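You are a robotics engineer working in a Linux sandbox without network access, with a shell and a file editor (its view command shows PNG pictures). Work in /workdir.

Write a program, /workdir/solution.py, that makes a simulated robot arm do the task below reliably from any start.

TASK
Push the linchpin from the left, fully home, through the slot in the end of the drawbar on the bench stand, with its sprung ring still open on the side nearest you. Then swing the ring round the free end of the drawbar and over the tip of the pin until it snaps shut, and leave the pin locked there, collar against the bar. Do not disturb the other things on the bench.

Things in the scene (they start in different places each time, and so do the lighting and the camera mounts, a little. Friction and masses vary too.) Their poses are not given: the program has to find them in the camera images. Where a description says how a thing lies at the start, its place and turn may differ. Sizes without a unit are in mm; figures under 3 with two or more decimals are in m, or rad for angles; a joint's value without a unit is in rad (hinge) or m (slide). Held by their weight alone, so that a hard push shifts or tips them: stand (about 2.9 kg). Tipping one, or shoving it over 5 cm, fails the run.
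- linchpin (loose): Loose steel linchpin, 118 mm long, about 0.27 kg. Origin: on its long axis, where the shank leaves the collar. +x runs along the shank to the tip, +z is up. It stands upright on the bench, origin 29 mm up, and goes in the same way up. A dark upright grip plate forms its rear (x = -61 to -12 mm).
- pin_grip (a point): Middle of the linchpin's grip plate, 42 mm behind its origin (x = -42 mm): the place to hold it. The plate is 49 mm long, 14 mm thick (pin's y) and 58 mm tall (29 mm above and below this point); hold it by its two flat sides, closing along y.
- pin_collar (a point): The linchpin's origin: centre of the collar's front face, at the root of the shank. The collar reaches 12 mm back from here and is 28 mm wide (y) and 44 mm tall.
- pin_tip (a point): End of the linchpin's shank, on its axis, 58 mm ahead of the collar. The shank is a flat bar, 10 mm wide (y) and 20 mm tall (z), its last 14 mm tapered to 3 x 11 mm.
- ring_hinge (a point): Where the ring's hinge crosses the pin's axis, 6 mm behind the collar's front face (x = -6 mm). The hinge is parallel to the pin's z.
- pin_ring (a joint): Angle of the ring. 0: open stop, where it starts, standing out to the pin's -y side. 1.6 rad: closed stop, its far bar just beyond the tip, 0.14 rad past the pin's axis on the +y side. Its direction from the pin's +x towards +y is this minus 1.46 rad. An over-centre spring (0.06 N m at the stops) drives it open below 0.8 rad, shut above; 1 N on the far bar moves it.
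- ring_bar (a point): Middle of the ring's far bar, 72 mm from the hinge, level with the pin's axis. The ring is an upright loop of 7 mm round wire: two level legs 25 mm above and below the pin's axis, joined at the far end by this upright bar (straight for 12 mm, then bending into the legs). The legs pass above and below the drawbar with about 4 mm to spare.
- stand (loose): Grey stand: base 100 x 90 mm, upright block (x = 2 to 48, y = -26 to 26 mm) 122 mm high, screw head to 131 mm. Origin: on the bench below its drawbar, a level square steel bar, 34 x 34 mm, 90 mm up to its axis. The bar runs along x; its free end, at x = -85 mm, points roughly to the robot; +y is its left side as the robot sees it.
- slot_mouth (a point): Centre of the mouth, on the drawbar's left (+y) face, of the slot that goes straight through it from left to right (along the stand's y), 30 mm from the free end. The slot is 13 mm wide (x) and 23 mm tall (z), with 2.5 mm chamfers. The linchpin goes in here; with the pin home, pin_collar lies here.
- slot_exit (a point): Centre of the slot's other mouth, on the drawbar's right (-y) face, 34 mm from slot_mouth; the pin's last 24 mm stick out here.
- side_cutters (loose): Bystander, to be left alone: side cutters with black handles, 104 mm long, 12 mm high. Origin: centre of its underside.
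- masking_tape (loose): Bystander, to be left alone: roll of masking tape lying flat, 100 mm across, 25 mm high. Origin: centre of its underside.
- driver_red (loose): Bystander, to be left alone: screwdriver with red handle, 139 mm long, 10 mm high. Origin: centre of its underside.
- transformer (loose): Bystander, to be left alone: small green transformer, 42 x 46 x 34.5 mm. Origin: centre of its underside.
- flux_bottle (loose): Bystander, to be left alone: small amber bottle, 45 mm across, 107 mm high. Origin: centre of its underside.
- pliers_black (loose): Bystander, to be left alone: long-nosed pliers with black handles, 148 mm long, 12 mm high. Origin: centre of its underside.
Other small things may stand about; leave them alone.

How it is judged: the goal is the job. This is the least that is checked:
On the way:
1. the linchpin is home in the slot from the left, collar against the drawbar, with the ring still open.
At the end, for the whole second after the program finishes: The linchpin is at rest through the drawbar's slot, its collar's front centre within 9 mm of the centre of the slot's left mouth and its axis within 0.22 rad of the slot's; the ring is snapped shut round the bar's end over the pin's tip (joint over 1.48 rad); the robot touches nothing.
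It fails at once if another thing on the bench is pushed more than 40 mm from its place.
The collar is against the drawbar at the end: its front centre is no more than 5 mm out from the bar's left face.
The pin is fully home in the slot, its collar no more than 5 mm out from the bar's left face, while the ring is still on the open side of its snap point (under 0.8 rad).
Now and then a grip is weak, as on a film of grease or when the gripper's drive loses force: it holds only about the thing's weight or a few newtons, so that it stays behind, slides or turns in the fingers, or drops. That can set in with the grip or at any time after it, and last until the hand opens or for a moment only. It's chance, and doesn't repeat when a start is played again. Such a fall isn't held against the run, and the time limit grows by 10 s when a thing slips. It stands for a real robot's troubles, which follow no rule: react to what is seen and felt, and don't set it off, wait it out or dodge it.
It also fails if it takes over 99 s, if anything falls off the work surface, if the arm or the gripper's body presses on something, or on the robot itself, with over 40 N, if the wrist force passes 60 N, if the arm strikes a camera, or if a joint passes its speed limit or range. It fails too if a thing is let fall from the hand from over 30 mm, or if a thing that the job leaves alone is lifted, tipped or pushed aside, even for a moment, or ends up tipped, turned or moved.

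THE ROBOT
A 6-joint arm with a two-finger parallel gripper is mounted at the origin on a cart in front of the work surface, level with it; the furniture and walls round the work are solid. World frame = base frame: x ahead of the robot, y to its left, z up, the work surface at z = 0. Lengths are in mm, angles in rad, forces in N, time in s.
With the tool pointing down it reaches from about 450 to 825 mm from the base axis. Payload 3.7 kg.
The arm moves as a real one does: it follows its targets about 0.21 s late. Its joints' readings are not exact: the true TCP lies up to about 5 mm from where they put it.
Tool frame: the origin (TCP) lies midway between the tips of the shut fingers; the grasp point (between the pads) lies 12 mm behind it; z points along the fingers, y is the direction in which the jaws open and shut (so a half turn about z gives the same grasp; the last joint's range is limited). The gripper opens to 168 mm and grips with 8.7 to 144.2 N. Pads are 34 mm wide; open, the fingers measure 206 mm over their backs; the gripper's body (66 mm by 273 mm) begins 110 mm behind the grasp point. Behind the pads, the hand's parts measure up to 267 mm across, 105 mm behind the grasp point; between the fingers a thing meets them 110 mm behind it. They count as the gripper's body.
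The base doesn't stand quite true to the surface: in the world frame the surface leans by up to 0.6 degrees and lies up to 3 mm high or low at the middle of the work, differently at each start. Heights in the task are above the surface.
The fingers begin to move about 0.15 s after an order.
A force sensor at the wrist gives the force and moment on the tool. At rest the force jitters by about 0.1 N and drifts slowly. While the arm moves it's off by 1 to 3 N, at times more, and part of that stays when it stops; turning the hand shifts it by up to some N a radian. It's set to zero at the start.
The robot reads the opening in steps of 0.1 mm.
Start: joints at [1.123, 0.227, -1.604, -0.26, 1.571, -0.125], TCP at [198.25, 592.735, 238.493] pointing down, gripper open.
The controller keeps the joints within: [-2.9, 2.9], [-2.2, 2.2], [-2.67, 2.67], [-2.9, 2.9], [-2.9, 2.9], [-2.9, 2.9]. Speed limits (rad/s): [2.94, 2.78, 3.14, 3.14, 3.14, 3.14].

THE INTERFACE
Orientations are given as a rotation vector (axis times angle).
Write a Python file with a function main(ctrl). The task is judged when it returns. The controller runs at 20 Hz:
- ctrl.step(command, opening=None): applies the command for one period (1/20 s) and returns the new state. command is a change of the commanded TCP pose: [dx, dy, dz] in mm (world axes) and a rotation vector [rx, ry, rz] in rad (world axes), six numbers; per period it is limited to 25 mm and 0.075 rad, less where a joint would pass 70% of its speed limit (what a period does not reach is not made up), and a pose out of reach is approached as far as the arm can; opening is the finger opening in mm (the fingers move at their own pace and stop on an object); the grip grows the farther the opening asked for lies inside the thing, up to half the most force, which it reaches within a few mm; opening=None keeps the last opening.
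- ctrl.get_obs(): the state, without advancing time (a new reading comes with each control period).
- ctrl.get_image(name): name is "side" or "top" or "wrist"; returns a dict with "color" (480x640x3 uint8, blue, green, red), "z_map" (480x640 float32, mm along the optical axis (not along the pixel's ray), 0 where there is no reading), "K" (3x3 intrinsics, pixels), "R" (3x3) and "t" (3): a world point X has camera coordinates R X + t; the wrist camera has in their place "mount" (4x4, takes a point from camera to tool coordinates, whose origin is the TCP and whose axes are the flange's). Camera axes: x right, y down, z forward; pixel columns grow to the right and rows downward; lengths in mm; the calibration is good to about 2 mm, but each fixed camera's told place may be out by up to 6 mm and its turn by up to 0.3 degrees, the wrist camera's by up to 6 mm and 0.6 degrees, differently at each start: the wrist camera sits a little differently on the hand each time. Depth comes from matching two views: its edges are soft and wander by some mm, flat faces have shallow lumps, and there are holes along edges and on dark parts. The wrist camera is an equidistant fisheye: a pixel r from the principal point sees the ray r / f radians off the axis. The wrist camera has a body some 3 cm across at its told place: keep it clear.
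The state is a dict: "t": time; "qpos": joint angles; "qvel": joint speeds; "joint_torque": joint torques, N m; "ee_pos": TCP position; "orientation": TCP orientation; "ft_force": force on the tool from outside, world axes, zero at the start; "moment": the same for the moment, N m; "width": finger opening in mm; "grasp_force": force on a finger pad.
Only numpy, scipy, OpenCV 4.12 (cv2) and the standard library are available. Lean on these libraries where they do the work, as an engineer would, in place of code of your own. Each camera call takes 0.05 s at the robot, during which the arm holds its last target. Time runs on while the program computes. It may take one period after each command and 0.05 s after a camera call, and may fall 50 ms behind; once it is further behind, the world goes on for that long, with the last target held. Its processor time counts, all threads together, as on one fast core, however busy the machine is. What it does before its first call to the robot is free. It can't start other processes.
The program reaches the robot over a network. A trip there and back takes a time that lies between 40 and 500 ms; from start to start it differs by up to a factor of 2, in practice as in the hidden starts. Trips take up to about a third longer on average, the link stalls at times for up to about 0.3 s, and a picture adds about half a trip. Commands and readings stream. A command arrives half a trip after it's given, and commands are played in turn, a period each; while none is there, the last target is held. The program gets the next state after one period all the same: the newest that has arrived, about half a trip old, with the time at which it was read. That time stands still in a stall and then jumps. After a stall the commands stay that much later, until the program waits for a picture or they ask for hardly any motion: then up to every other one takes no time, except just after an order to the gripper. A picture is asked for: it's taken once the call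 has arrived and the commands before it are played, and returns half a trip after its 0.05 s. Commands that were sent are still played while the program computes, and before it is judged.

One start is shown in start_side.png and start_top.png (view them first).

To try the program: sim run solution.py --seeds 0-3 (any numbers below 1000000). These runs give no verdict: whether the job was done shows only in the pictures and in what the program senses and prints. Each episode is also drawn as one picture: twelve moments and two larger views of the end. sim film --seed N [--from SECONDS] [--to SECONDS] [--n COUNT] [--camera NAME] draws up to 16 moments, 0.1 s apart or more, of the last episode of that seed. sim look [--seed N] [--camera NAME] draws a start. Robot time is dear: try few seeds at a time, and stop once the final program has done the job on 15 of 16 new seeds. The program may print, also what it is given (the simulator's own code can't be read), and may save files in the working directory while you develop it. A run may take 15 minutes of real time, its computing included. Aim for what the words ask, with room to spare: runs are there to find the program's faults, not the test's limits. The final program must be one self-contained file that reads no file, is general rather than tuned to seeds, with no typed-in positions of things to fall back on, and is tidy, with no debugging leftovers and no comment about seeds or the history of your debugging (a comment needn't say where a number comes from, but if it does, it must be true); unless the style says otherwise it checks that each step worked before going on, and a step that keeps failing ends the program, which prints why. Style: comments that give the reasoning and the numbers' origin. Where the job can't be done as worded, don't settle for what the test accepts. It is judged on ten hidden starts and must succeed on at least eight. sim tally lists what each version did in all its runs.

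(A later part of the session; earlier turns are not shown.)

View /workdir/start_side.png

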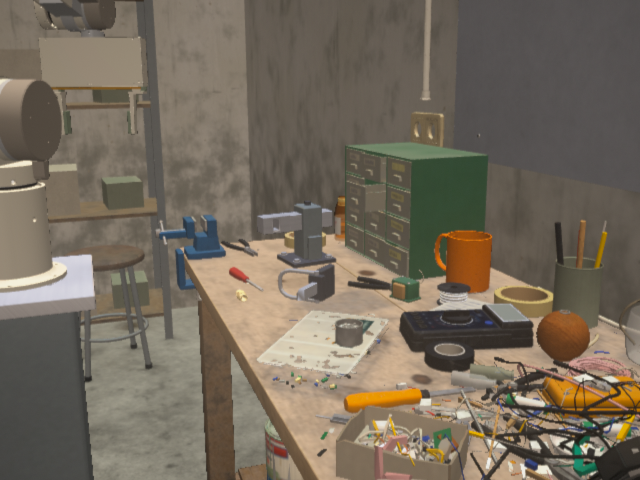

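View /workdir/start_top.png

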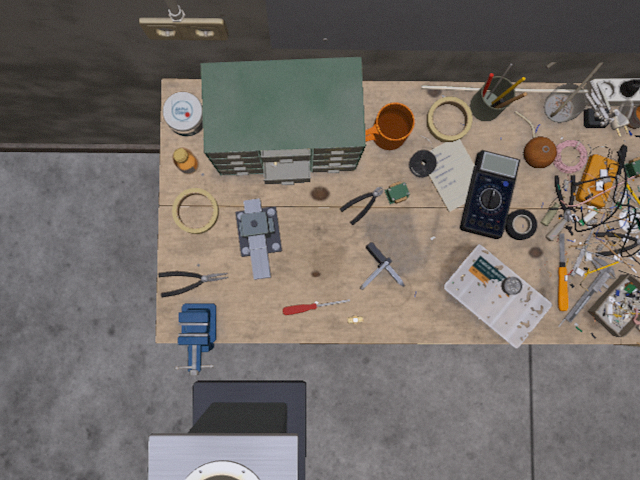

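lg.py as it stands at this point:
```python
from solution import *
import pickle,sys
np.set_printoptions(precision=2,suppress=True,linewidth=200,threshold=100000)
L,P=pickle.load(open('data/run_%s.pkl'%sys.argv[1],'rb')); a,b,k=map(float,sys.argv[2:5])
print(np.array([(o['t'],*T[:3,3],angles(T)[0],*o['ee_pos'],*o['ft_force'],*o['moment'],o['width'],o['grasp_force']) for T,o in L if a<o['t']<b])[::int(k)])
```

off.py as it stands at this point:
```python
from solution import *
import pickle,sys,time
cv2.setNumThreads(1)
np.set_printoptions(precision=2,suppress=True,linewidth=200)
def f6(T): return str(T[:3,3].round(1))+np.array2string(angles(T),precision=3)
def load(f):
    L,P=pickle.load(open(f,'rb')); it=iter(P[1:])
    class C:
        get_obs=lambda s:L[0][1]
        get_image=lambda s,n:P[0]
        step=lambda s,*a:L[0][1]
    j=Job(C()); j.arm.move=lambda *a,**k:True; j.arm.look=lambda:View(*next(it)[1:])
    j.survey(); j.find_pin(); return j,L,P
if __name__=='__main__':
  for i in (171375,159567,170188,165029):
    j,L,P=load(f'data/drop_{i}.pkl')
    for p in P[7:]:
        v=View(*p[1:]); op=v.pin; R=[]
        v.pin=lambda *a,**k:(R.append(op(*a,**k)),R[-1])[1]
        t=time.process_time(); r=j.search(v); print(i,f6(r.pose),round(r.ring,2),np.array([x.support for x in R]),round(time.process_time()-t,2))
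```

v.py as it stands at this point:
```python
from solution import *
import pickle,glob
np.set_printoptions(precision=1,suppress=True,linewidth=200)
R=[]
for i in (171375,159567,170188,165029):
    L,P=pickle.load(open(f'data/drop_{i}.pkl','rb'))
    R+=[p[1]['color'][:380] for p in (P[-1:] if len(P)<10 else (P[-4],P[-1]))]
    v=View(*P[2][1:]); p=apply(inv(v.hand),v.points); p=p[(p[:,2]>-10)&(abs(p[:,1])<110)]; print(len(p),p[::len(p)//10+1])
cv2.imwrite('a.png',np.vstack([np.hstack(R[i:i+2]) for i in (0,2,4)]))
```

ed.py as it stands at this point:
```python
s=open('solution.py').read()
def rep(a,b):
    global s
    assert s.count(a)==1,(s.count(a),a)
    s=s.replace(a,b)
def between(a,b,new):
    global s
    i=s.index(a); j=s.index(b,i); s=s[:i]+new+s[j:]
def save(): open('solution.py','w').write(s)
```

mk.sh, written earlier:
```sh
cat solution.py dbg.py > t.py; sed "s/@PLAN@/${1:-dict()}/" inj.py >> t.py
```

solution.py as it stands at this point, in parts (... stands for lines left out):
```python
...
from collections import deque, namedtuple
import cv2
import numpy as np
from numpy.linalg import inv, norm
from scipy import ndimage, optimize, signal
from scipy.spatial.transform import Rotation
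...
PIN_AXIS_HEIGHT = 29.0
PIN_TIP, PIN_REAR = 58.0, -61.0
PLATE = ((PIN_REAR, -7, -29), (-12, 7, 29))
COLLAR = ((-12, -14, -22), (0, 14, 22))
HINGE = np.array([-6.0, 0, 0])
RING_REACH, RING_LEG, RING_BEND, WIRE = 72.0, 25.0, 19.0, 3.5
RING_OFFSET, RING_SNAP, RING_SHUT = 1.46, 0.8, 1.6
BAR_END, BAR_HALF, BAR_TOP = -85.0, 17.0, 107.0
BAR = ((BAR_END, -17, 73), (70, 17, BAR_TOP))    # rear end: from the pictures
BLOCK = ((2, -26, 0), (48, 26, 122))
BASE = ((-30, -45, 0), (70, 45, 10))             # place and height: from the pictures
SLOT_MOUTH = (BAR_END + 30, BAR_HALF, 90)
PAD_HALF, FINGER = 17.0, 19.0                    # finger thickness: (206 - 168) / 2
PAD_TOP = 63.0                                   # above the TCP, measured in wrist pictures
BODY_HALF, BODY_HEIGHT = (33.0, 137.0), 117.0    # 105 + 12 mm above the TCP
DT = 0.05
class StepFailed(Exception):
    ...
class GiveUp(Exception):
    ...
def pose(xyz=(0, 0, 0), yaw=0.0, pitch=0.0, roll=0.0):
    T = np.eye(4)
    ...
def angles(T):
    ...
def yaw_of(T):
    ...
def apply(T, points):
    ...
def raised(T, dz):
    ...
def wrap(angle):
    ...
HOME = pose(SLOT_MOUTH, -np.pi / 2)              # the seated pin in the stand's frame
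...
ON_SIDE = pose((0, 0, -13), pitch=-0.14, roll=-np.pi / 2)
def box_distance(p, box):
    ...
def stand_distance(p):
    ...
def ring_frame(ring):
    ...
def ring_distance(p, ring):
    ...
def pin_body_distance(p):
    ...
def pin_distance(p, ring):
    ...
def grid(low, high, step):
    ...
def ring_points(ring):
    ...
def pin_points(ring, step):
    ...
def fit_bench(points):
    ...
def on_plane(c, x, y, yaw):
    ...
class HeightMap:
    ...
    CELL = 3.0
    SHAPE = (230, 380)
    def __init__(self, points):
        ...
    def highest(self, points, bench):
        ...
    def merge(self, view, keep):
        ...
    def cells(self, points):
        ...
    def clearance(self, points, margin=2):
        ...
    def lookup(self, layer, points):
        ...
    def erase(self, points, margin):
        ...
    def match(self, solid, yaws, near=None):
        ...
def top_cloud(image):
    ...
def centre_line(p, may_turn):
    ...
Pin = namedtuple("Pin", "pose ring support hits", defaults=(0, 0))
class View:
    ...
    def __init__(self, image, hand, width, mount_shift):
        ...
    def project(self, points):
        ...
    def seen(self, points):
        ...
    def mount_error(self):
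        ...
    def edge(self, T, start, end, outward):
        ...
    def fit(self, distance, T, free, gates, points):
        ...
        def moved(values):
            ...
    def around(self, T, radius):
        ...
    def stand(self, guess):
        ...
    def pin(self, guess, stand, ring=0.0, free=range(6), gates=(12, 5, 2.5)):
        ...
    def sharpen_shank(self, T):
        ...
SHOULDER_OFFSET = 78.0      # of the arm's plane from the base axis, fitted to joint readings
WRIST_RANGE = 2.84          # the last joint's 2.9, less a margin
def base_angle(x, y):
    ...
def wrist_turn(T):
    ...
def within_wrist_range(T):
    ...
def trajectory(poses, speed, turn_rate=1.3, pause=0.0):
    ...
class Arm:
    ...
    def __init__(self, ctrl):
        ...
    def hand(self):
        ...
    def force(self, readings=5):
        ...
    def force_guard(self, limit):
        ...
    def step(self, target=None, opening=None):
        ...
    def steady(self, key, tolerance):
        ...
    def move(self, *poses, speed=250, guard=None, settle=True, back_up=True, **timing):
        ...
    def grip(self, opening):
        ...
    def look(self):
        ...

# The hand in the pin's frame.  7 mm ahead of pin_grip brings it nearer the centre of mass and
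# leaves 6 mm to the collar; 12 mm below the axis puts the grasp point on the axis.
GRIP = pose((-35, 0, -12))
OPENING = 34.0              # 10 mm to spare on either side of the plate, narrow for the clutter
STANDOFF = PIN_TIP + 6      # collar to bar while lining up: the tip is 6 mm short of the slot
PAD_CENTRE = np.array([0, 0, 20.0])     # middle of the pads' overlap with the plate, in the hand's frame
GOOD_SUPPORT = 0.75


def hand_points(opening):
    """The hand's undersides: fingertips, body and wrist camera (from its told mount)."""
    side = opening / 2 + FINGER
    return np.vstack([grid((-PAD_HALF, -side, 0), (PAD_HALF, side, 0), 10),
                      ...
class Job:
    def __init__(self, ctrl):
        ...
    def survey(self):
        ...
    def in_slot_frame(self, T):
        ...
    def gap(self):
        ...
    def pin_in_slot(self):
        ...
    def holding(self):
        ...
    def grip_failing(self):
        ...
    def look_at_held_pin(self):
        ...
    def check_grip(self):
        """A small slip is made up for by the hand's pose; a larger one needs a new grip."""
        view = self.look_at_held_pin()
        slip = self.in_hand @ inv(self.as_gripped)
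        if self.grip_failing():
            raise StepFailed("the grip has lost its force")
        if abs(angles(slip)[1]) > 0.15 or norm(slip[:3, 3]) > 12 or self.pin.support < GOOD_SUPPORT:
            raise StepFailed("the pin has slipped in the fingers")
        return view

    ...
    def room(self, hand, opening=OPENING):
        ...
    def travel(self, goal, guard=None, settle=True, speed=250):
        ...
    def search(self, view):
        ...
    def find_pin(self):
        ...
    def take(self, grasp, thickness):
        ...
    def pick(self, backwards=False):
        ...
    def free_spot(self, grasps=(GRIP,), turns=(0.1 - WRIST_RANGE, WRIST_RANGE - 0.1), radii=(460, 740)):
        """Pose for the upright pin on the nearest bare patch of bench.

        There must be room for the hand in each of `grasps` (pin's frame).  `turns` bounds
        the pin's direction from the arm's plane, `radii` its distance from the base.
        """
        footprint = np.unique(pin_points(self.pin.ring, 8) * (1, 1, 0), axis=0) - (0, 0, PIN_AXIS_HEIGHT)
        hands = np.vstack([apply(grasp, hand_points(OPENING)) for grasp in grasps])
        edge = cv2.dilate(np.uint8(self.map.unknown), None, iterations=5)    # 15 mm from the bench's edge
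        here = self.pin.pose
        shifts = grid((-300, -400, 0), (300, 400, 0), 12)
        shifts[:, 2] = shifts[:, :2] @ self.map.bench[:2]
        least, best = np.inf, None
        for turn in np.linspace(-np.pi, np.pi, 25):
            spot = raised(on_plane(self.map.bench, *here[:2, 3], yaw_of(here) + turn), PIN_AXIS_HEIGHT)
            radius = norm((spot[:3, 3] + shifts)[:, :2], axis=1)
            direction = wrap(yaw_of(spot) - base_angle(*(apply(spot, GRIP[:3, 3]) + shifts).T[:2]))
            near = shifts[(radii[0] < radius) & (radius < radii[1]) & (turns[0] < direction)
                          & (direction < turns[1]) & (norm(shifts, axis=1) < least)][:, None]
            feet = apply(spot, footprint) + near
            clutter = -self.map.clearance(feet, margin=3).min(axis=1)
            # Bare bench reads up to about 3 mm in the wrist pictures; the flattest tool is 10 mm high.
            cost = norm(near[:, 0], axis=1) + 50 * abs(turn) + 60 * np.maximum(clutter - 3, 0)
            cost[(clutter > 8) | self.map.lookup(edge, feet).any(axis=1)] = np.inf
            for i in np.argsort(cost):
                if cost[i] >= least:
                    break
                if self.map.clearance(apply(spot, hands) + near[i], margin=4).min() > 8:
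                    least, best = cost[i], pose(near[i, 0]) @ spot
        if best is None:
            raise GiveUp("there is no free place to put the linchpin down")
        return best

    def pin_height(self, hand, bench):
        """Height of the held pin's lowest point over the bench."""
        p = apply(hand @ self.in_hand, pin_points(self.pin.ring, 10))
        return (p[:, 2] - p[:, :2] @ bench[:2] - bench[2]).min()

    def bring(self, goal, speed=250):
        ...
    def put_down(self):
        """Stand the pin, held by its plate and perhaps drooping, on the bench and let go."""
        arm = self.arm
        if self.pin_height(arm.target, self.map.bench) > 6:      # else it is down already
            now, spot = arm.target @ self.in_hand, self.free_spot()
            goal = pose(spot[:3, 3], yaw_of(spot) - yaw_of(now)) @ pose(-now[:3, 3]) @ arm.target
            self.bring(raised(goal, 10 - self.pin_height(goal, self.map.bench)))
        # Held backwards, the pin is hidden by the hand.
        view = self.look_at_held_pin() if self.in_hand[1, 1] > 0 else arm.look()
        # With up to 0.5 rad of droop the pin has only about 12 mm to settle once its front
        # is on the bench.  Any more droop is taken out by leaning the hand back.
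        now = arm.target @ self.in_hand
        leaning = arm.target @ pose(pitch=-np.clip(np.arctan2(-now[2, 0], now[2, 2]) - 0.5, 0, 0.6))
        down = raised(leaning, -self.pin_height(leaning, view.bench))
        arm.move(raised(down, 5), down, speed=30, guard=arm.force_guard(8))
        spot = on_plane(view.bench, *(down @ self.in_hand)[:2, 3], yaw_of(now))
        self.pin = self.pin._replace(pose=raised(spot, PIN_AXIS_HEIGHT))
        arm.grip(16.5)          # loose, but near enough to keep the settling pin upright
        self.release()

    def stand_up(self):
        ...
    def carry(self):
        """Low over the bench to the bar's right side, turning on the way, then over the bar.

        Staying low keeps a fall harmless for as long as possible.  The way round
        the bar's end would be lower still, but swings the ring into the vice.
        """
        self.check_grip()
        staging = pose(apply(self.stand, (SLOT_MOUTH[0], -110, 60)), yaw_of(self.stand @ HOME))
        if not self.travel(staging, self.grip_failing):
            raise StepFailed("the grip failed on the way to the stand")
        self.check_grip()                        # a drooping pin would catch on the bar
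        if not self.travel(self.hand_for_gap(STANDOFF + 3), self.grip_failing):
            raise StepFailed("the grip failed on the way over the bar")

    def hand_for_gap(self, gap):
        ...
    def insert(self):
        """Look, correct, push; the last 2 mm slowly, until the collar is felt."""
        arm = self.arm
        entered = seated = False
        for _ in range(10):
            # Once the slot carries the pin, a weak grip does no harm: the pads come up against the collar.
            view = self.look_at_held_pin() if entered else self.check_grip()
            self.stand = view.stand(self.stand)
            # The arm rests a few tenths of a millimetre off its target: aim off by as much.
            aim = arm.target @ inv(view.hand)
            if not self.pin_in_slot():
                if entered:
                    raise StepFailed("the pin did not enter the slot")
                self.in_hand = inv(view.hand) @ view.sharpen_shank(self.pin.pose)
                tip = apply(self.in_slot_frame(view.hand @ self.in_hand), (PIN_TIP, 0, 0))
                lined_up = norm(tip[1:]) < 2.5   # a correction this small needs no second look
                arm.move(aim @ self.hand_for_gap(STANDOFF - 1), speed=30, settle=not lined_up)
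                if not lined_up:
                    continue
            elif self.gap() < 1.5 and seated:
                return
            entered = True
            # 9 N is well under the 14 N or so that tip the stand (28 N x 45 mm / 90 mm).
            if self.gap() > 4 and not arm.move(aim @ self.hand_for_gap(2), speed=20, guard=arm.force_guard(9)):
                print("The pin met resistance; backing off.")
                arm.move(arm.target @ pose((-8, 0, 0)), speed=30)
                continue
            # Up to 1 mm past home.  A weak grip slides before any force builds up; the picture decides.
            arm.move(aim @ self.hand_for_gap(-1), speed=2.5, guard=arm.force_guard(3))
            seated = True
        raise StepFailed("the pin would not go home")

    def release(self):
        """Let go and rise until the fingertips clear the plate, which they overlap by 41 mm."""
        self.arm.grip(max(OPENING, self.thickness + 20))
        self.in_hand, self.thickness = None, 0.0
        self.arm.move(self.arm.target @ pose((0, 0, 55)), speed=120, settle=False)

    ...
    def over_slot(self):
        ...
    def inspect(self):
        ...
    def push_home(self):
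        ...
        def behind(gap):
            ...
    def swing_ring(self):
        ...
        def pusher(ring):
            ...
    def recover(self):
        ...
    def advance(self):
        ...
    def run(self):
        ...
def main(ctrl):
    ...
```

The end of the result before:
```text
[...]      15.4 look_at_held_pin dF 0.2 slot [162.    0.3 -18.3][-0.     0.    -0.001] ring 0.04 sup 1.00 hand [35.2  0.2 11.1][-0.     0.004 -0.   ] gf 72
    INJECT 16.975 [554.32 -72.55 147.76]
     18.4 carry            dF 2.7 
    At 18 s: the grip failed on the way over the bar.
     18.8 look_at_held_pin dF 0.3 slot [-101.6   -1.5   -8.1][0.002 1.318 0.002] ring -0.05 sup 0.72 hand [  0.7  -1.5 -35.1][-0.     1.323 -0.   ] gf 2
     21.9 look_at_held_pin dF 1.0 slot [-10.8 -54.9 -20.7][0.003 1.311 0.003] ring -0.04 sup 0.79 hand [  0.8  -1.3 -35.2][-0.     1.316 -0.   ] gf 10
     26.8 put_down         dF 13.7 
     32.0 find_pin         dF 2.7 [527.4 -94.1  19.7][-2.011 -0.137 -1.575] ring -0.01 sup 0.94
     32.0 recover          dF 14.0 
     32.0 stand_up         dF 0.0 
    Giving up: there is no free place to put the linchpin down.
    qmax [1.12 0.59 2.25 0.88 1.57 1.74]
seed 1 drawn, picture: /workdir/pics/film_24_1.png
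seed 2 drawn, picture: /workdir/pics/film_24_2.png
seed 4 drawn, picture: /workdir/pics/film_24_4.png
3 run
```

```bash
cd /workdir; for i in 171375 159567 165029; do cp data/run_$i.pkl data/drop2_$i.pkl; done; python3 lg.py 165029 21.5 27 3; sim film --seed 4 --from 21.5 --to 27 --n 12 --camera wrist
cat > v.py <<'E'
from off import *
R=[]
for i in (171375,165029):
    j,L,P=load(f'data/drop2_{i}.pkl')
    a=cv2.applyColorMap(np.clip(j.map.height*12,0,255).astype('uint8'),cv2.COLORMAP_TURBO); a[j.map.unknown]=255
    R.append(cv2.resize(a[::-1,::-1][20:200,40:340],None,fx=4,fy=4,interpolation=0))
cv2.imwrite('a.png',np.vstack(R))
E
python3 v.py; ls -t pics | head -1
```

View /workdir/a.png

```text
[[  21.93  493.21 -101.01  107.94   -1.79  493.48 -100.52  109.05   -6.8     3.76    3.6     0.68    1.98   -0.12   14.02    9.96]
 [  22.18  493.21 -101.01  106.32   -1.79  493.48 -100.52  109.04   -6.74    3.84    3.58    0.68    2.     -0.11   14.02    9.98]
 [  22.37  493.21 -101.01  101.94   -1.79  493.48 -100.52  109.04   -6.51    3.8     3.56    0.68    2.     -0.12   14.02    9.98]
 [  22.48  493.21 -101.01   97.44   -1.79  493.54 -100.8   109.03   -5.86    4.64    2.79    0.95    1.7    -0.07   14.02    9.04]
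 [  22.68  493.21 -101.01   92.94   -1.79  493.83 -102.64  107.29   -6.44    1.55    6.54    0.17    1.95   -0.28   14.02    9.87]
 [  22.8   493.21 -101.01   88.44   -1.79  493.68 -102.48  104.46   -5.25    1.68    4.64    0.36    1.25   -0.28   14.02    7.39]
 [  22.95  493.21 -101.01   83.94   -1.79  492.67 -101.44   99.07    1.27    0.8    -3.4     0.72   -0.18   -0.01   14.02    1.88]
 [  23.12  493.09 -101.1    87.19   -1.79  492.25 -100.5    93.15    0.93    1.74   -3.36    1.14   -0.3    -0.01   14.02    1.88]
 [  23.24  492.79 -101.35   95.69   -1.79  492.68 -100.83   90.4     0.97    1.16   -2.      1.27   -0.37    0.01   14.02    1.87]
 [  23.36  492.67 -101.44   99.06   -1.79  492.75 -100.55   86.97    1.78    2.02   -2.95    1.53   -0.43   -0.     14.02    1.87]
 [  23.57  492.67 -101.44   99.07   -1.79  492.11  -96.79   84.06    1.74    3.27   -5.57    1.86   -0.48   -0.01   14.02    1.86]
 [  23.71  492.67 -101.44   99.07   -1.79  492.26 -100.05   91.94    0.73   -0.17   -3.09    1.13   -0.26   -0.03   14.02    1.87]
 [  23.86  492.67 -101.44   99.07   -1.79  493.19 -104.62  100.28   -1.41    0.85   -3.91    1.31    0.46   -0.2    14.02    4.58]
 [  24.02  492.67 -101.44   99.07   -1.79  493.26 -103.45  100.61    1.3     0.5    -2.56    0.63   -0.18   -0.01   14.02    2.03]
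 [  24.18  492.67 -101.44   99.07   -1.79  493.03 -100.84   99.4     1.1     1.     -2.8     0.72   -0.2    -0.02   14.02    1.88]
 [  24.32  492.67 -101.44   99.07   -1.79  492.84 -100.47   99.1     1.02    0.86   -2.72    0.73   -0.21   -0.01   14.02    1.88]
 [  24.48  492.67 -101.44   99.07   -1.79  492.8  -100.86   99.35    1.2     0.78   -2.84    0.71   -0.22   -0.02   14.02    1.88]
 [  24.62  492.67 -101.44   99.07   -1.79  492.8  -101.13   99.53    1.      0.9    -2.76    0.71   -0.21   -0.02   14.02    1.88]
 [  24.73  492.67 -101.44   99.07   -1.79  492.78 -101.2    99.56    1.11    0.8    -2.78    0.71   -0.22   -0.01   14.02    1.88]
 [  24.93  492.67 -101.44   99.07   -1.79  492.68 -101.22   99.57   -2.86    1.96    1.13    0.77    0.86   -0.3    16.35    2.04]
 [  25.02  492.67 -101.44   99.07   -1.79  492.68 -101.22   99.58   -2.84    1.98    1.21    0.78    0.91   -0.33   16.5     2.34]
 [  25.23  492.67 -101.44   99.07   -1.79  492.66 -101.22   99.56   -2.72    2.09    1.07    0.79    0.84   -0.29   16.5     2.01]
 [  25.36  492.67 -101.44   99.07   -1.79  492.66 -101.22   99.56   -2.84    2.12    1.22    0.8     0.83   -0.29   16.5     2.01]
 [  25.51  492.67 -101.44   99.07   -1.79  492.39 -101.17   99.41   -5.67    3.01    5.13    0.71    1.48   -0.48   28.32    3.4 ]
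 [  25.65  492.67 -101.44   99.07   -1.79  492.4  -101.17   99.45   -6.72    3.35    4.83    0.88    1.84   -0.58   33.58    4.18]
 [  25.77  492.67 -101.44   99.07   -1.79  492.4  -101.17   99.45   -6.34    3.38    4.79    0.85    1.73   -0.55   33.87    3.97]
 [  25.97  492.72 -101.2   100.25   -1.79  492.41 -101.16   99.46   -6.49    3.47    4.85    0.87    1.79   -0.58   33.87    4.1 ]
 [  26.11  493.07  -99.67  107.65   -1.79  492.4  -101.17   99.46   -6.52    3.46    4.99    0.86    1.79   -0.57   33.87    4.1 ]
 [  26.25  493.76  -96.58  122.62   -1.79  492.4  -101.17   99.47   -6.41    3.5     4.36    0.89    1.77   -0.57   33.87    4.06]
 [  26.41  494.53  -93.17  139.12   -1.79  491.79 -101.02  100.05    0.68    0.84   -1.03    0.58   -0.17   -0.01   34.02    0.  ]
 [  26.56  495.03  -90.97  149.76   -1.79  492.   -100.17  105.9     0.97    0.26   -1.5     0.54   -0.18   -0.02   34.02    0.  ]
 [  26.72  495.17  -90.35  152.76   -1.79  493.55  -97.29  120.36    1.66    0.53   -0.04    0.56   -0.17   -0.01   34.02    0.  ]
 [  26.84  495.17  -90.31  152.77   -1.79  494.8   -94.69  133.97    1.28    0.81    0.03    0.56   -0.17   -0.02   34.02    0.  ]]
picture: /workdir/pics/part_1_4.png
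part_1_4.png
```

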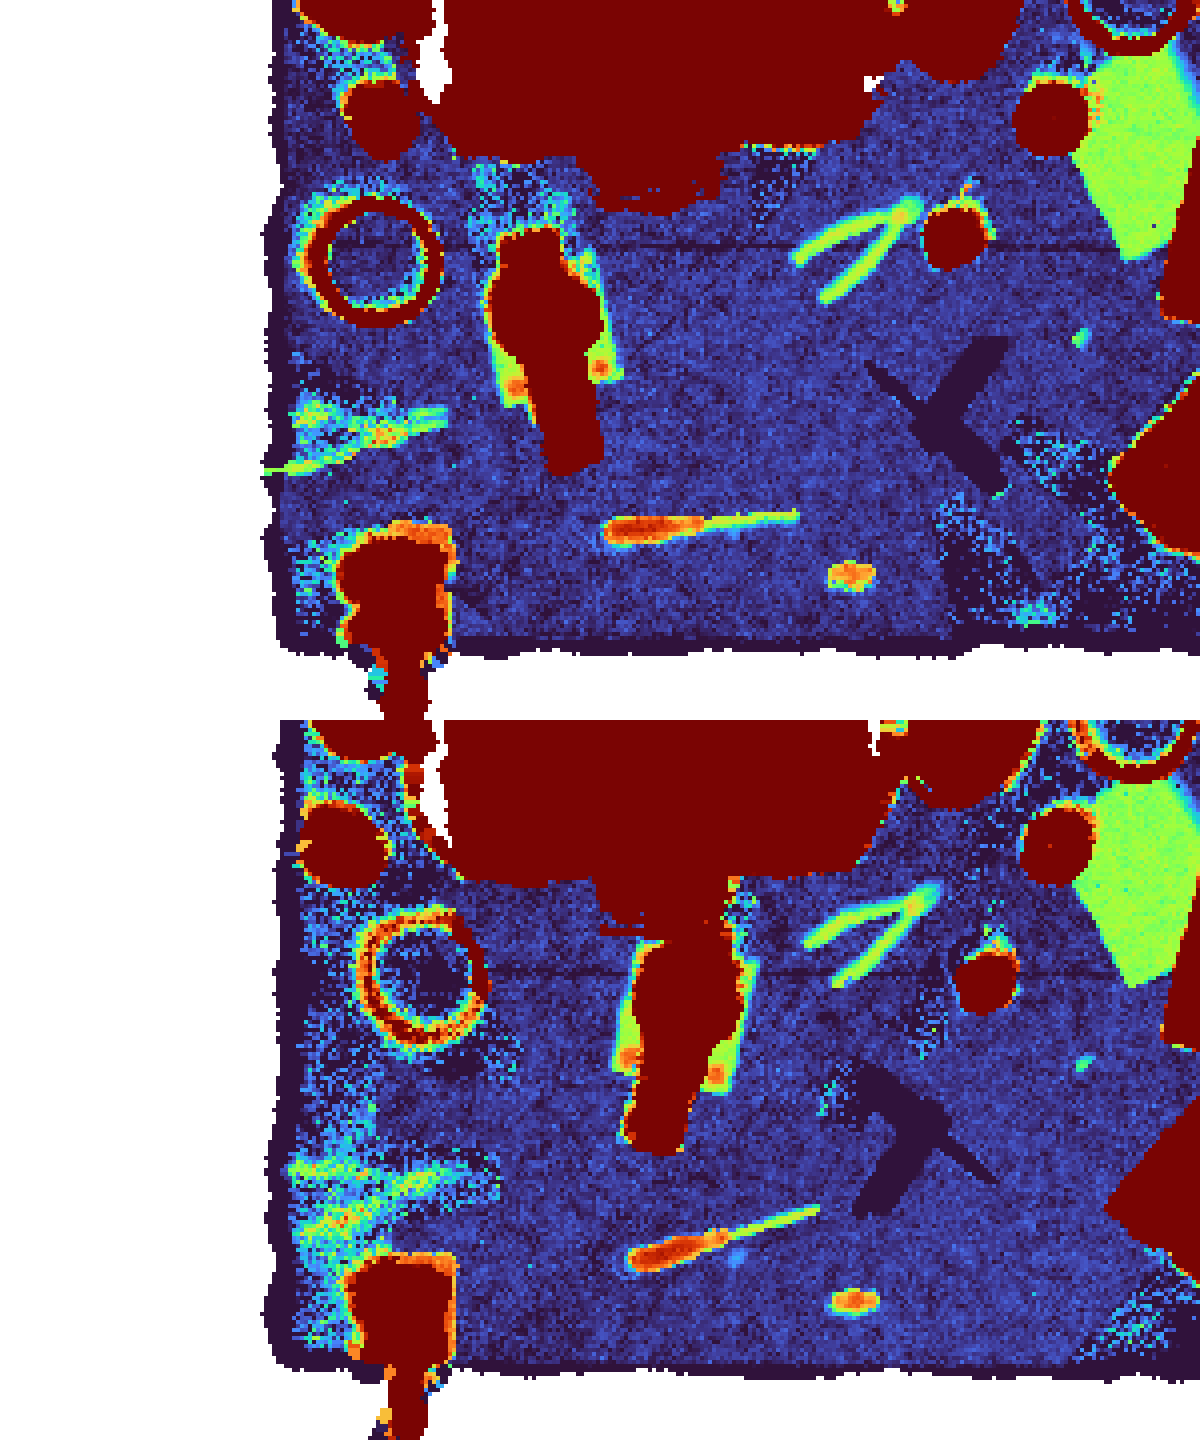

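```bash
cd /workdir; python3 - <<'E'
from ed import *
between("    def pin_height","    def bring",'''    def pin_height(self, T, bench):
        """Height over the bench of the lowest point of a pin at T."""
        p = apply(T, pin_points(self.pin.ring, 10))
        return (p[:, 2] - p[:, :2] @ bench[:2] - bench[2]).min()

''')
between("        if self.pin_height(arm.target, self.map.bench) > 6:","        arm.grip(16.5)",'''        to_tip = pose((PIN_TIP, 0, 0))
        now = arm.target @ self.in_hand
        if self.pin_height(now, self.map.bench) > 6:     # else it is down already
            spot = self.free_spot((GRIP, raised(to_tip, 40)))    # the hand is over a hanging pin's tip
            shift = pose((spot @ to_tip)[:3, 3], yaw_of(spot) - yaw_of(now)) @ pose(-(now @ to_tip)[:3, 3])
            self.bring(raised(shift @ arm.target, 10 - self.pin_height(shift @ now, self.map.bench)))
        # Held backwards, the pin is hidden by the hand.
        view = self.look_at_held_pin() if self.in_hand[1, 1] > 0 else arm.look()
        now = arm.target @ self.in_hand
        pads = apply(inv(self.in_hand), PAD_CENTRE)
        # Touch down, then lower the pads in an arc about the tip: held lightly, the pin pivots level.
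        path = []
        for droop in np.linspace(np.arctan2(-now[2, 0], now[2, 2]), 0, 10):
            T = pose((now @ to_tip)[:3, 3], yaw_of(now), droop) @ inv(to_tip)
            T = raised(T, -self.pin_height(T, view.bench))
            hand = pose(apply(T, pads) - PAD_CENTRE, yaw_of(arm.target))
            path.append(raised(hand, max(0, 8 + view.bench @ (*hand[:2, 3], 1) - hand[2, 3])))
        self.pin = self.pin._replace(pose=T)
        arm.move(path[0], speed=25, guard=arm.force_guard(8))
        arm.step(opening=LIGHT_GRIP)
        for _ in range(5):      # the fingers follow an order 0.15 s late
            arm.step()
        arm.move(*path[1:], speed=50, guard=arm.force_guard(15))
''')
rep("GOOD_SUPPORT = 0.75","LIGHT_GRIP = 13.93          # about 2.5 N on the 14 mm plate, at the measured 38 N per mm\nGOOD_SUPPORT = 0.75")
rep("margin=4).min() > 8:","margin=6).min() > 2:")
rep("(clutter > 8)","(clutter > 7)")
rep('''        view = self.look_at_held_pin()
        slip =''','''        slip =''')
rep('''slipped in the fingers")
        return view
''','''slipped in the fingers")
''')
rep('''        self.check_grip()
        staging''','''        self.look_at_held_pin()
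        self.check_grip()
        staging''')
rep('''        self.check_grip()                        # a droop''','''        self.look_at_held_pin()
        self.check_grip()                        # a droop''')
between("        entered = seated = False","    def release",'''        seated = False
        for _ in range(6):
            view = self.look_at_held_pin()
            self.stand = view.stand(self.stand)
            # The arm rests up to a millimetre off its target: aim off by as much.
            aim = arm.target @ inv(view.hand)
            if not self.pin_in_slot():
                self.check_grip()
                self.in_hand = inv(view.hand) @ view.sharpen_shank(self.pin.pose)
                tip = apply(self.in_slot_frame(view.hand @ self.in_hand), (PIN_TIP, 0, 0))
                lined_up = norm(tip[1:]) < 2.5   # a correction this small needs no second look
                arm.move(aim @ self.hand_for_gap(STANDOFF - 1), speed=30, settle=not lined_up)
                if not lined_up:
                    continue
            elif self.gap() < 1.5 and seated:
                return
            # A true push reads under 2 N; about 14 N tip the stand (28 N x 45 mm / 90 mm).
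            blocked = arm.force_guard(5)

            def must_stop():
                # Once the slot carries the pin, a weak grip does little harm: the pads push on the collar.
                depth = self.in_slot_frame(arm.hand @ self.in_hand)[0, 3] + PIN_TIP
                return blocked() or (self.grip_failing() if depth < 8 else not self.holding())

            if self.gap() > 4 and not arm.move(aim @ self.hand_for_gap(2), speed=20, guard=must_stop):
                print(f"At {arm.state['t']:.0f} s: stopped on the way into the slot.")
                arm.move(arm.target @ pose((-6, 0, 0)), speed=30)
                continue
            # Up to 1 mm past home.  A weak grip slides before any force builds up; the picture decides.
            arm.move(aim @ self.hand_for_gap(-1), speed=2.5, guard=arm.force_guard(3))
            seated = True
        raise StepFailed("the pin would not go home")

''')
save()
E
sh mk.sh "{171375:(2,1.0,14.3,12),159567:(3,0.0,14.3,12),165029:(2,1.5,13.95,400)}"; sim run t.py --seeds 1,2,4
```

```text
seed 1: ran (28.1 s, 1.28 s of it while the program computed)
  peaks (forces smoothed over 0.04 s; joint_speed as a share of its limit): {'wrist_N': 4.69, 'joint_speed': 0.54}
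  printed:
      4.8 survey           dF 3.0 id 171375 stand [565.1 -60.6   1.5][0.216 0.002 0.005] mount [ 3.23 -3.26 -1.91] lean 0.000
      8.6 find_pin         dF 4.1 [ 520.6 -339.9   31.1][0.828 0.006 0.022] ring 0.03 sup 1.00
     13.0 pick             dF 4.1 
     13.4 look_at_held_pin dF 0.1 slot [279.7 -48.5 -39.7][ 2.182  0.008 -0.005] ring 0.03 sup 1.00 hand [35.  -0.1 11.3][-0.     0.007  0.   ] gf 72
     17.3 look_at_held_pin dF 0.2 slot [161.8  -0.1 -18.2][-0.     0.003  0.002] ring 0.03 sup 0.97 hand [35.  -0.2 11.4][-0.     0.008 -0.   ] gf 72
    INJECT 18.3 [ 524.07 -129.55  146.9 ]
     19.6 carry            dF 5.2 
    At 20 s: the grip failed on the way over the bar.
     20.0 look_at_held_pin dF 0.2 slot [161.8  -0.1 -18.2][-0.     0.003  0.002] ring 0.03 sup 0.97 hand [35.  -0.2 11.4][-0.     0.008 -0.   ] gf 0
     26.3 find_pin         dF 3.0 [350.2  61.   34.1][ 0.001  0.052 -0.072] ring 1.60 sup 0.87
     26.3 recover          dF 2.4 
    Giving up: the ring has snapped shut with the linchpin outside the slot.
    qmax [1.12 0.58 2.28 0.91 1.57 1.63]
seed 2: ran (31.67 s, 0.92 s of it while the program computed)
  peaks (forces smoothed over 0.04 s; joint_speed as a share of its limit): {'wrist_N': 4.67, 'joint_speed': 0.48}
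  printed:
      5.2 survey           dF 2.9 id 159567 stand [590.8 -69.    1.4][-0.218  0.     0.01 ] mount [5.4  1.8  0.39] lean 0.000
      9.8 find_pin         dF 2.4 [ 558.8 -235.3   29.3][ 1.621 -0.004  0.   ] ring 0.01 sup 1.00
     14.3 pick             dF 4.0 
     14.8 look_at_held_pin dF 0.3 slot [186.6  60.6 -40.2][-2.873  0.002  0.002] ring 0.03 sup 1.00 hand [33.5 -0.4 11.4][-0.    -0.005 -0.   ] gf 72
     19.0 look_at_held_pin dF 0.3 slot [160.   -0.2 -17.3][ 0.    -0.017  0.   ] ring 0.03 sup 0.99 hand [33.6 -0.3 11.5][ 0.    -0.005 -0.   ] gf 72
     22.6 carry            dF 2.9 
     23.0 look_at_held_pin dF 0.1 slot [-67.5   0.1   1. ][-0.    -0.001 -0.   ] ring 0.03 sup 0.97 hand [33.6 -0.3 11.5][ 0.    -0.004 -0.   ] gf 72
    INJECT 23.1167 [562.68  56.77  81.23]
    At 24 s: stopped on the way into the slot.
     25.8 look_at_held_pin dF 0.1 slot [-67.4   0.8   1. ][-0.007 -0.001  0.   ] ring 0.03 sup 0.97 hand [33.6 -0.4 11.5][ 0.    -0.004 -0.   ] gf 0
     25.8 insert           dF 3.3 slot [-67.4   0.8   1. ][-0.007 -0.001  0.   ] ring 0.03 sup 0.97
    At 26 s: the pin has left the fingers.
     26.2 look_at_held_pin dF 0.2 slot [-67.4   0.8   1. ][-0.007 -0.001  0.   ] ring 0.03 sup 0.97 hand [33.6 -0.4 11.5][ 0.    -0.004 -0.   ] gf 0
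     29.7 find_pin         dF 1.9 [571.9  26.9  17.4][-1.076 -0.134 -1.543] ring 0.02 sup 0.99
     29.7 recover          dF 1.6 
     29.7 stand_up         dF 0.0 
    Giving up: there is no free place to put the linchpin down.
    qmax [1.12 0.59 2.16 0.9  1.59 2.24]
seed 4: ran (56.36 s, 0.92 s of it while the program computed)
  peaks (forces smoothed over 0.04 s; joint_speed as a share of its limit): {'wrist_N': 14.58, 'joint_speed': 0.48}
  printed:
      5.3 survey           dF 4.6 id 165029 stand [ 593.4 -151.8    4.8][-0.214 -0.     0.002] mount [-0.06  1.03  3.68] lean 0.000
      8.4 find_pin         dF 2.8 [ 522.5 -344.1   34.3][-2.268  0.003  0.014] ring 0.01 sup 1.00
     12.9 pick             dF 3.9 
     13.3 look_at_held_pin dF 0.2 slot [219.1  27.3 -50. ][-0.483  0.172  0.   ] ring 0.03 sup 1.00 hand [34.3  0.1  1.4][0.    0.175 0.   ] gf 72
     13.3 carry            dF 0.2 
    At 13 s: the pin has slipped in the fingers.
     13.9 look_at_held_pin dF 0.3 slot [219.2  27.3 -49.9][-0.483  0.17   0.   ] ring 0.03 sup 1.00 hand [34.4  0.1  1.4][0.    0.173 0.   ] gf 72
     15.5 look_at_held_pin dF 0.2 slot [225.4  28.4 -49.7][-0.483  0.169  0.   ] ring 0.04 sup 1.00 hand [34.2  0.2  1.4][0.    0.173 0.   ] gf 72
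    INJECT 15.95 [ 544.76 -323.72   33.96]
     20.4 put_down         dF 18.4 
     22.1 find_pin         dF 1.8 [ 525.1 -346.    34.4][-2.271  0.001  0.01 ] ring 0.01 sup 1.00
     22.1 recover          dF 18.6 
     26.6 pick             dF 4.1 
     27.1 look_at_held_pin dF 0.2 slot [220.8  30.2 -40.4][-0.486  0.002  0.   ] ring 0.04 sup 1.00 hand [34.6  0.3 11. ][-0.     0.005  0.   ] gf 72
     29.2 look_at_held_pin dF 0.4 slot [161.4   0.2 -18.4][-0.    -0.    -0.001] ring 0.04 sup 1.00 hand [34.7  0.1 11.1][0.    0.003 0.   ] gf 72
     32.7 carry            dF 3.6 
     33.2 look_at_held_pin dF 0.2 slot [-67.1   0.    0.5][-0.  0. -0.] ring 0.03 sup 0.99 hand [34.8  0.1 11. ][0.    0.004 0.   ] gf 72
     40.3 look_at_held_pin dF 2.7 slot [ 0.1 -0.5  0.4][ 0.    -0.003 -0.   ] ring 0.04 sup 0.94 hand [34.3  0.  11.1][-0.     0.002  0.   ] gf 72
     40.3 insert           dF 3.3 slot [-0.8 -0.8 -0. ][ 0.001 -0.002 -0.001] ring 0.04 sup 0.94
     43.9 inspect          dF 1.9 slot [-1.7 -1.2 -2. ][-0.007 -0.094  0.043] ring 0.03 sup 1.00
     52.1 swing_ring       dF 2.6 
     54.7 inspect          dF 2.2 slot [-2.6 -1.  -2.2][ 0.051 -0.093 -0.023] ring 1.59 sup 1.00
    Done: collar 2.6 mm from the bar, ring at 1.59 rad.
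    qmax [1.12 0.6  2.35 0.88 1.57 1.69]
seed 1 drawn, picture: /workdir/pics/film_27_1.png
seed 2 drawn, picture: /workdir/pics/film_27_2.png
seed 4 drawn, picture: /workdir/pics/film_27_4.png
3 run
```

```bash
cd /workdir; for i in 171375 159567; do cp data/run_$i.pkl data/drop3_$i.pkl; done; python3 lg.py 165029 11.5 13 2;python3 lg.py 165029 15.5 19.5 2
cat > v.py <<'E'
from off import *
j,L,P=load(f'data/drop3_171375.pkl')
cv2.imwrite('a.png',np.hstack([p[1]['color'] for p in P[-2:]]))
j,L,P=load(f'data/drop3_159567.pkl')
pinch = ring_frame(0) @ pose((RING_REACH, 0, 0), pitch=np.pi / 4) @ pose((0, 0, -14))
for xy in ((480,-300),(500,-250),(450,-330)):
  sp=raised(on_plane(j.map.bench,*xy,base_angle(*xy)-.2),29)
  print([j.map.clearance(apply(sp@g,hand_points(34)),6).min() for g in (GRIP,pinch,ON_SIDE@pinch)], j.map.clearance(apply(sp,pin_points(0,8)*(1,1,0)-(0,0,29)),3).min())
E
python3 v.py
```

View /workdir/a.png

```text
[[  11.53  545.17 -317.36   22.44   -2.27  545.28 -317.19   23.      1.12    0.61   -0.05   -0.     -0.06   -0.02   17.08    0.  ]
 [  11.64  545.17 -317.36   22.44   -2.27  545.27 -317.19   22.98    1.13    0.45    0.3    -0.06   -0.05   -0.01   13.72   72.06]
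 [  11.73  545.17 -317.36   22.69   -2.27  545.27 -317.19   22.98    1.21    0.47    0.4    -0.06   -0.05   -0.     13.72   72.06]
 [  11.84  545.17 -317.36   25.69   -2.27  545.27 -317.19   22.98    1.2     0.45    0.39   -0.06   -0.05   -0.01   13.72   72.06]
 [  11.94  545.17 -317.36   31.44   -2.27  545.27 -317.19   22.98    1.23    0.39    0.37   -0.06   -0.05   -0.     13.72   72.06]
 [  12.03  545.17 -317.36   37.35   -2.27  545.27 -317.19   22.99    1.13    0.42    0.25   -0.06   -0.06   -0.     13.72   72.06]
 [  12.14  545.17 -317.36   41.52   -2.27  545.26 -317.18   22.99    1.7    -0.13   -0.16   -0.16   -0.19    0.     13.72   72.06]
 [  12.22  545.17 -317.36   42.44   -2.27  544.65 -316.71   23.15    0.96    0.57   -3.75    0.02   -0.08   -0.02   13.72   72.06]
 [  12.28  545.17 -317.36   42.44   -2.27  544.2  -316.37   24.25    0.97    0.66   -3.59    0.01   -0.1    -0.01   13.72   72.06]
 [  12.44  545.17 -317.36   42.44   -2.27  544.42 -316.54   32.35    0.64    0.41   -2.21   -0.03   -0.02   -0.01   13.87   21.89]
 [  12.53  545.17 -317.36   42.44   -2.27  545.22 -317.04   37.63    1.36   -0.14   -2.07    0.     -0.1    -0.02   13.72   72.1 ]
 [  12.62  545.17 -317.36   42.44   -2.27  545.81 -317.46   41.81    1.24    0.56   -1.53    0.01   -0.1    -0.02   13.72   72.1 ]
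 [  12.74  545.17 -317.36   42.44   -2.27  545.5  -317.22   42.7     0.93    0.55   -2.46    0.01   -0.08   -0.01   13.72   72.1 ]
 [  12.81  545.17 -317.36   42.44   -2.27  545.2  -317.     42.44    1.23    0.39   -2.66    0.02   -0.08   -0.02   13.72   72.1 ]]
[[  15.56  544.76 -323.72   42.54   -2.27  544.84 -323.51   43.12    1.16    0.3    -2.72    0.01   -0.08   -0.01   13.72   72.1 ]
 [  15.66  544.76 -323.72   41.29   -2.27  544.83 -323.53   43.12    1.2     0.33   -2.71    0.01   -0.09   -0.01   13.72   72.1 ]
 [  15.74  544.76 -323.72   38.89   -2.27  544.82 -323.54   43.12    1.2     0.43   -2.66    0.01   -0.09   -0.01   13.72   72.1 ]
 [  15.83  544.76 -323.72   36.39   -2.27  544.82 -323.54   43.12    1.16    0.41   -2.64    0.02   -0.08   -0.02   13.72   72.1 ]
 [  15.95  544.76 -323.72   33.96   -2.27  544.73 -323.46   42.85    1.3     0.24   -2.66    0.01   -0.1    -0.01   13.72   72.1 ]
 [  15.98  544.76 -323.72   32.45   -2.27  544.69 -323.43   42.59    0.89    0.48   -2.92    0.04   -0.06   -0.02   13.72   72.1 ]
 [  16.15  544.76 -323.72   32.2    -2.27  545.32 -323.92   40.58    0.96    0.43   -2.33    0.02   -0.08   -0.01   13.72   72.1 ]
 [  16.26  544.76 -323.72   32.2    -2.27  545.26 -323.87   38.03    1.19    0.25   -2.9    -0.     -0.09   -0.01   13.72   72.1 ]
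 [  16.32  544.76 -323.72   32.2    -2.27  544.97 -323.65   36.45    0.93    0.43   -3.08    0.03   -0.06   -0.01   13.72   72.1 ]
 [  16.45  544.76 -323.72   32.2    -2.27  544.88 -323.58   34.34    1.14    0.59   -2.58    0.01   -0.09   -0.01   13.72   72.1 ]
 [  16.52  544.76 -323.72   32.2    -2.27  544.81 -323.52   33.44    1.16    0.32   -2.63   -0.     -0.07   -0.01   14.02    2.17]
 [  16.63  544.76 -323.72   32.2    -2.27  544.9  -323.6    33.04    1.13    0.77   -0.83    0.11    0.13   -0.02   14.02    3.34]
 [  16.76  544.76 -323.72   32.2    -2.27  545.01 -323.69   33.11    0.99    0.8    -1.1     0.1     0.09   -0.03   14.02    2.98]
 [  16.85  544.76 -323.72   32.2    -2.27  545.01 -323.69   33.09    1.07    0.67   -0.76    0.08    0.07   -0.02   14.02    3.12]
 [  16.96  544.76 -323.72   32.2    -2.27  545.02 -323.69   33.02    1.25    0.61   -0.09    0.05    0.01   -0.01   14.02    3.4 ]
 [  17.06  544.85 -323.62   32.04   -2.27  545.02 -323.7    32.98    1.51    0.43    0.03    0.03   -0.05   -0.01   14.02    3.51]
 [  17.15  545.75 -322.55   30.09   -2.27  545.02 -323.69   32.96    1.66    0.48    0.49    0.02   -0.06   -0.02   14.02    4.09]
 [  17.26  546.82 -321.26   27.51   -2.27  545.02 -323.69   32.95    1.88    0.31    0.66   -0.     -0.12   -0.     14.02    4.15]
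 [  17.34  547.04 -321.     26.94   -2.27  545.01 -323.69   32.94    1.96    0.31    0.88   -0.03   -0.17   -0.01   14.02    4.18]
 [  17.45  547.04 -321.     26.94   -2.27  545.08 -323.74   32.79    1.7     0.51    1.71    0.04   -0.01   -0.02   14.02    5.66]
 [  17.52  547.04 -321.     26.94   -2.27  545.38 -323.79   32.25    1.62    0.14    4.98   -0.14    0.09    0.02   14.16   10.27]
 [  17.65  547.04 -321.     26.94   -2.27  546.6  -322.96   30.46    1.97    3.42   15.74    0.86    0.28   -0.07   14.31   13.61]
 [  17.76  547.04 -321.     26.94   -2.27  547.02 -321.49   28.59    3.36    1.53    5.56    0.2    -0.29   -0.05   14.16    6.15]
 [  17.85  547.04 -321.     26.94   -2.27  546.9  -321.08   27.63    2.33    1.89    4.74    0.34   -0.27   -0.03   14.02    4.23]
 [  17.96  547.04 -321.     26.94   -2.27  546.92 -320.98   27.41    1.9     1.53    4.52    0.23   -0.1    -0.02   14.02    4.11]
 [  18.04  547.04 -321.     26.94   -2.27  546.93 -320.95   27.4     1.65    1.03    3.86    0.12   -0.07   -0.02   14.02    3.94]
 [  18.16  547.04 -321.     26.94   -2.27  546.93 -320.93   27.4     1.68    0.83    3.42    0.03   -0.08   -0.01   14.02    3.84]
 [  18.26  547.04 -321.     26.94   -2.27  546.93 -320.92   27.4     1.74    0.43    3.27   -0.05   -0.09   -0.01   14.02    3.77]
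 [  18.35  547.04 -321.     26.94   -2.27  546.93 -320.89   27.39    1.72    0.25    2.61   -0.09   -0.08   -0.01   14.02    3.63]
 [  18.43  547.04 -321.     26.94   -2.27  546.89 -320.83   27.28    1.06    0.46    0.23   -0.02   -0.05   -0.02   15.77    0.  ]
 [  18.56  547.04 -321.     26.94   -2.27  546.84 -320.76   27.11    1.07    0.41   -0.01   -0.     -0.05   -0.01   16.5     0.  ]
 [  18.66  547.04 -321.     26.94   -2.27  546.85 -320.74   27.11    1.09    0.46   -0.02   -0.02   -0.04   -0.02   16.5     0.  ]
 [  18.76  547.04 -321.     26.94   -2.27  546.86 -320.72   27.11    1.17    0.48    0.17   -0.01   -0.04   -0.01   16.5     0.  ]
 [  18.86  547.04 -321.     26.94   -2.27  546.86 -320.72   27.11    1.07    0.38    0.19   -0.02   -0.05   -0.01   16.5     0.  ]
 [  18.93  547.04 -321.     26.94   -2.27  546.86 -320.71   27.11    1.11    0.36    0.14   -0.02   -0.05   -0.01   16.5     0.  ]
 [  19.02  547.04 -321.     26.94   -2.27  546.87 -320.72   27.11    1.06    0.35    0.06   -0.02   -0.04   -0.01   16.5     0.  ]
 [  19.14  547.04 -321.     26.94   -2.27  546.87 -320.71   27.11    1.13    0.42    0.21   -0.01   -0.05   -0.02   26.13    0.  ]
 [  19.19  547.04 -321.     26.94   -2.27  546.87 -320.71   27.11    1.15    0.46    0.08   -0.02   -0.04   -0.01   31.24    0.  ]
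 [  19.35  547.04 -321.     26.94   -2.27  546.87 -320.71   27.11    1.15    0.43    0.13   -0.01   -0.05   -0.01   33.87    0.  ]
 [  19.42  547.04 -321.     26.94   -2.27  546.87 -320.71   27.1     1.02    0.44    0.05   -0.02   -0.05   -0.01   34.02    0.  ]
 [  19.49  547.04 -321.     27.33   -2.27  546.94 -320.76   27.17    1.19    0.3     0.15   -0.02   -0.05   -0.01   34.02    0.  ]]
[np.float64(0.06097479688568441), np.float64(-0.5497516318802536), np.float64(55.18699642916805)] -11.771275266438192
[np.float64(3.499932040797127), np.float64(-9.859587503177124), np.float64(61.539300298536475)] -3.141870780703941
[np.float64(-0.1029196022637926), np.float64(-1.4050771883999422), np.float64(54.12822598386627)] -16.93945102970477
```

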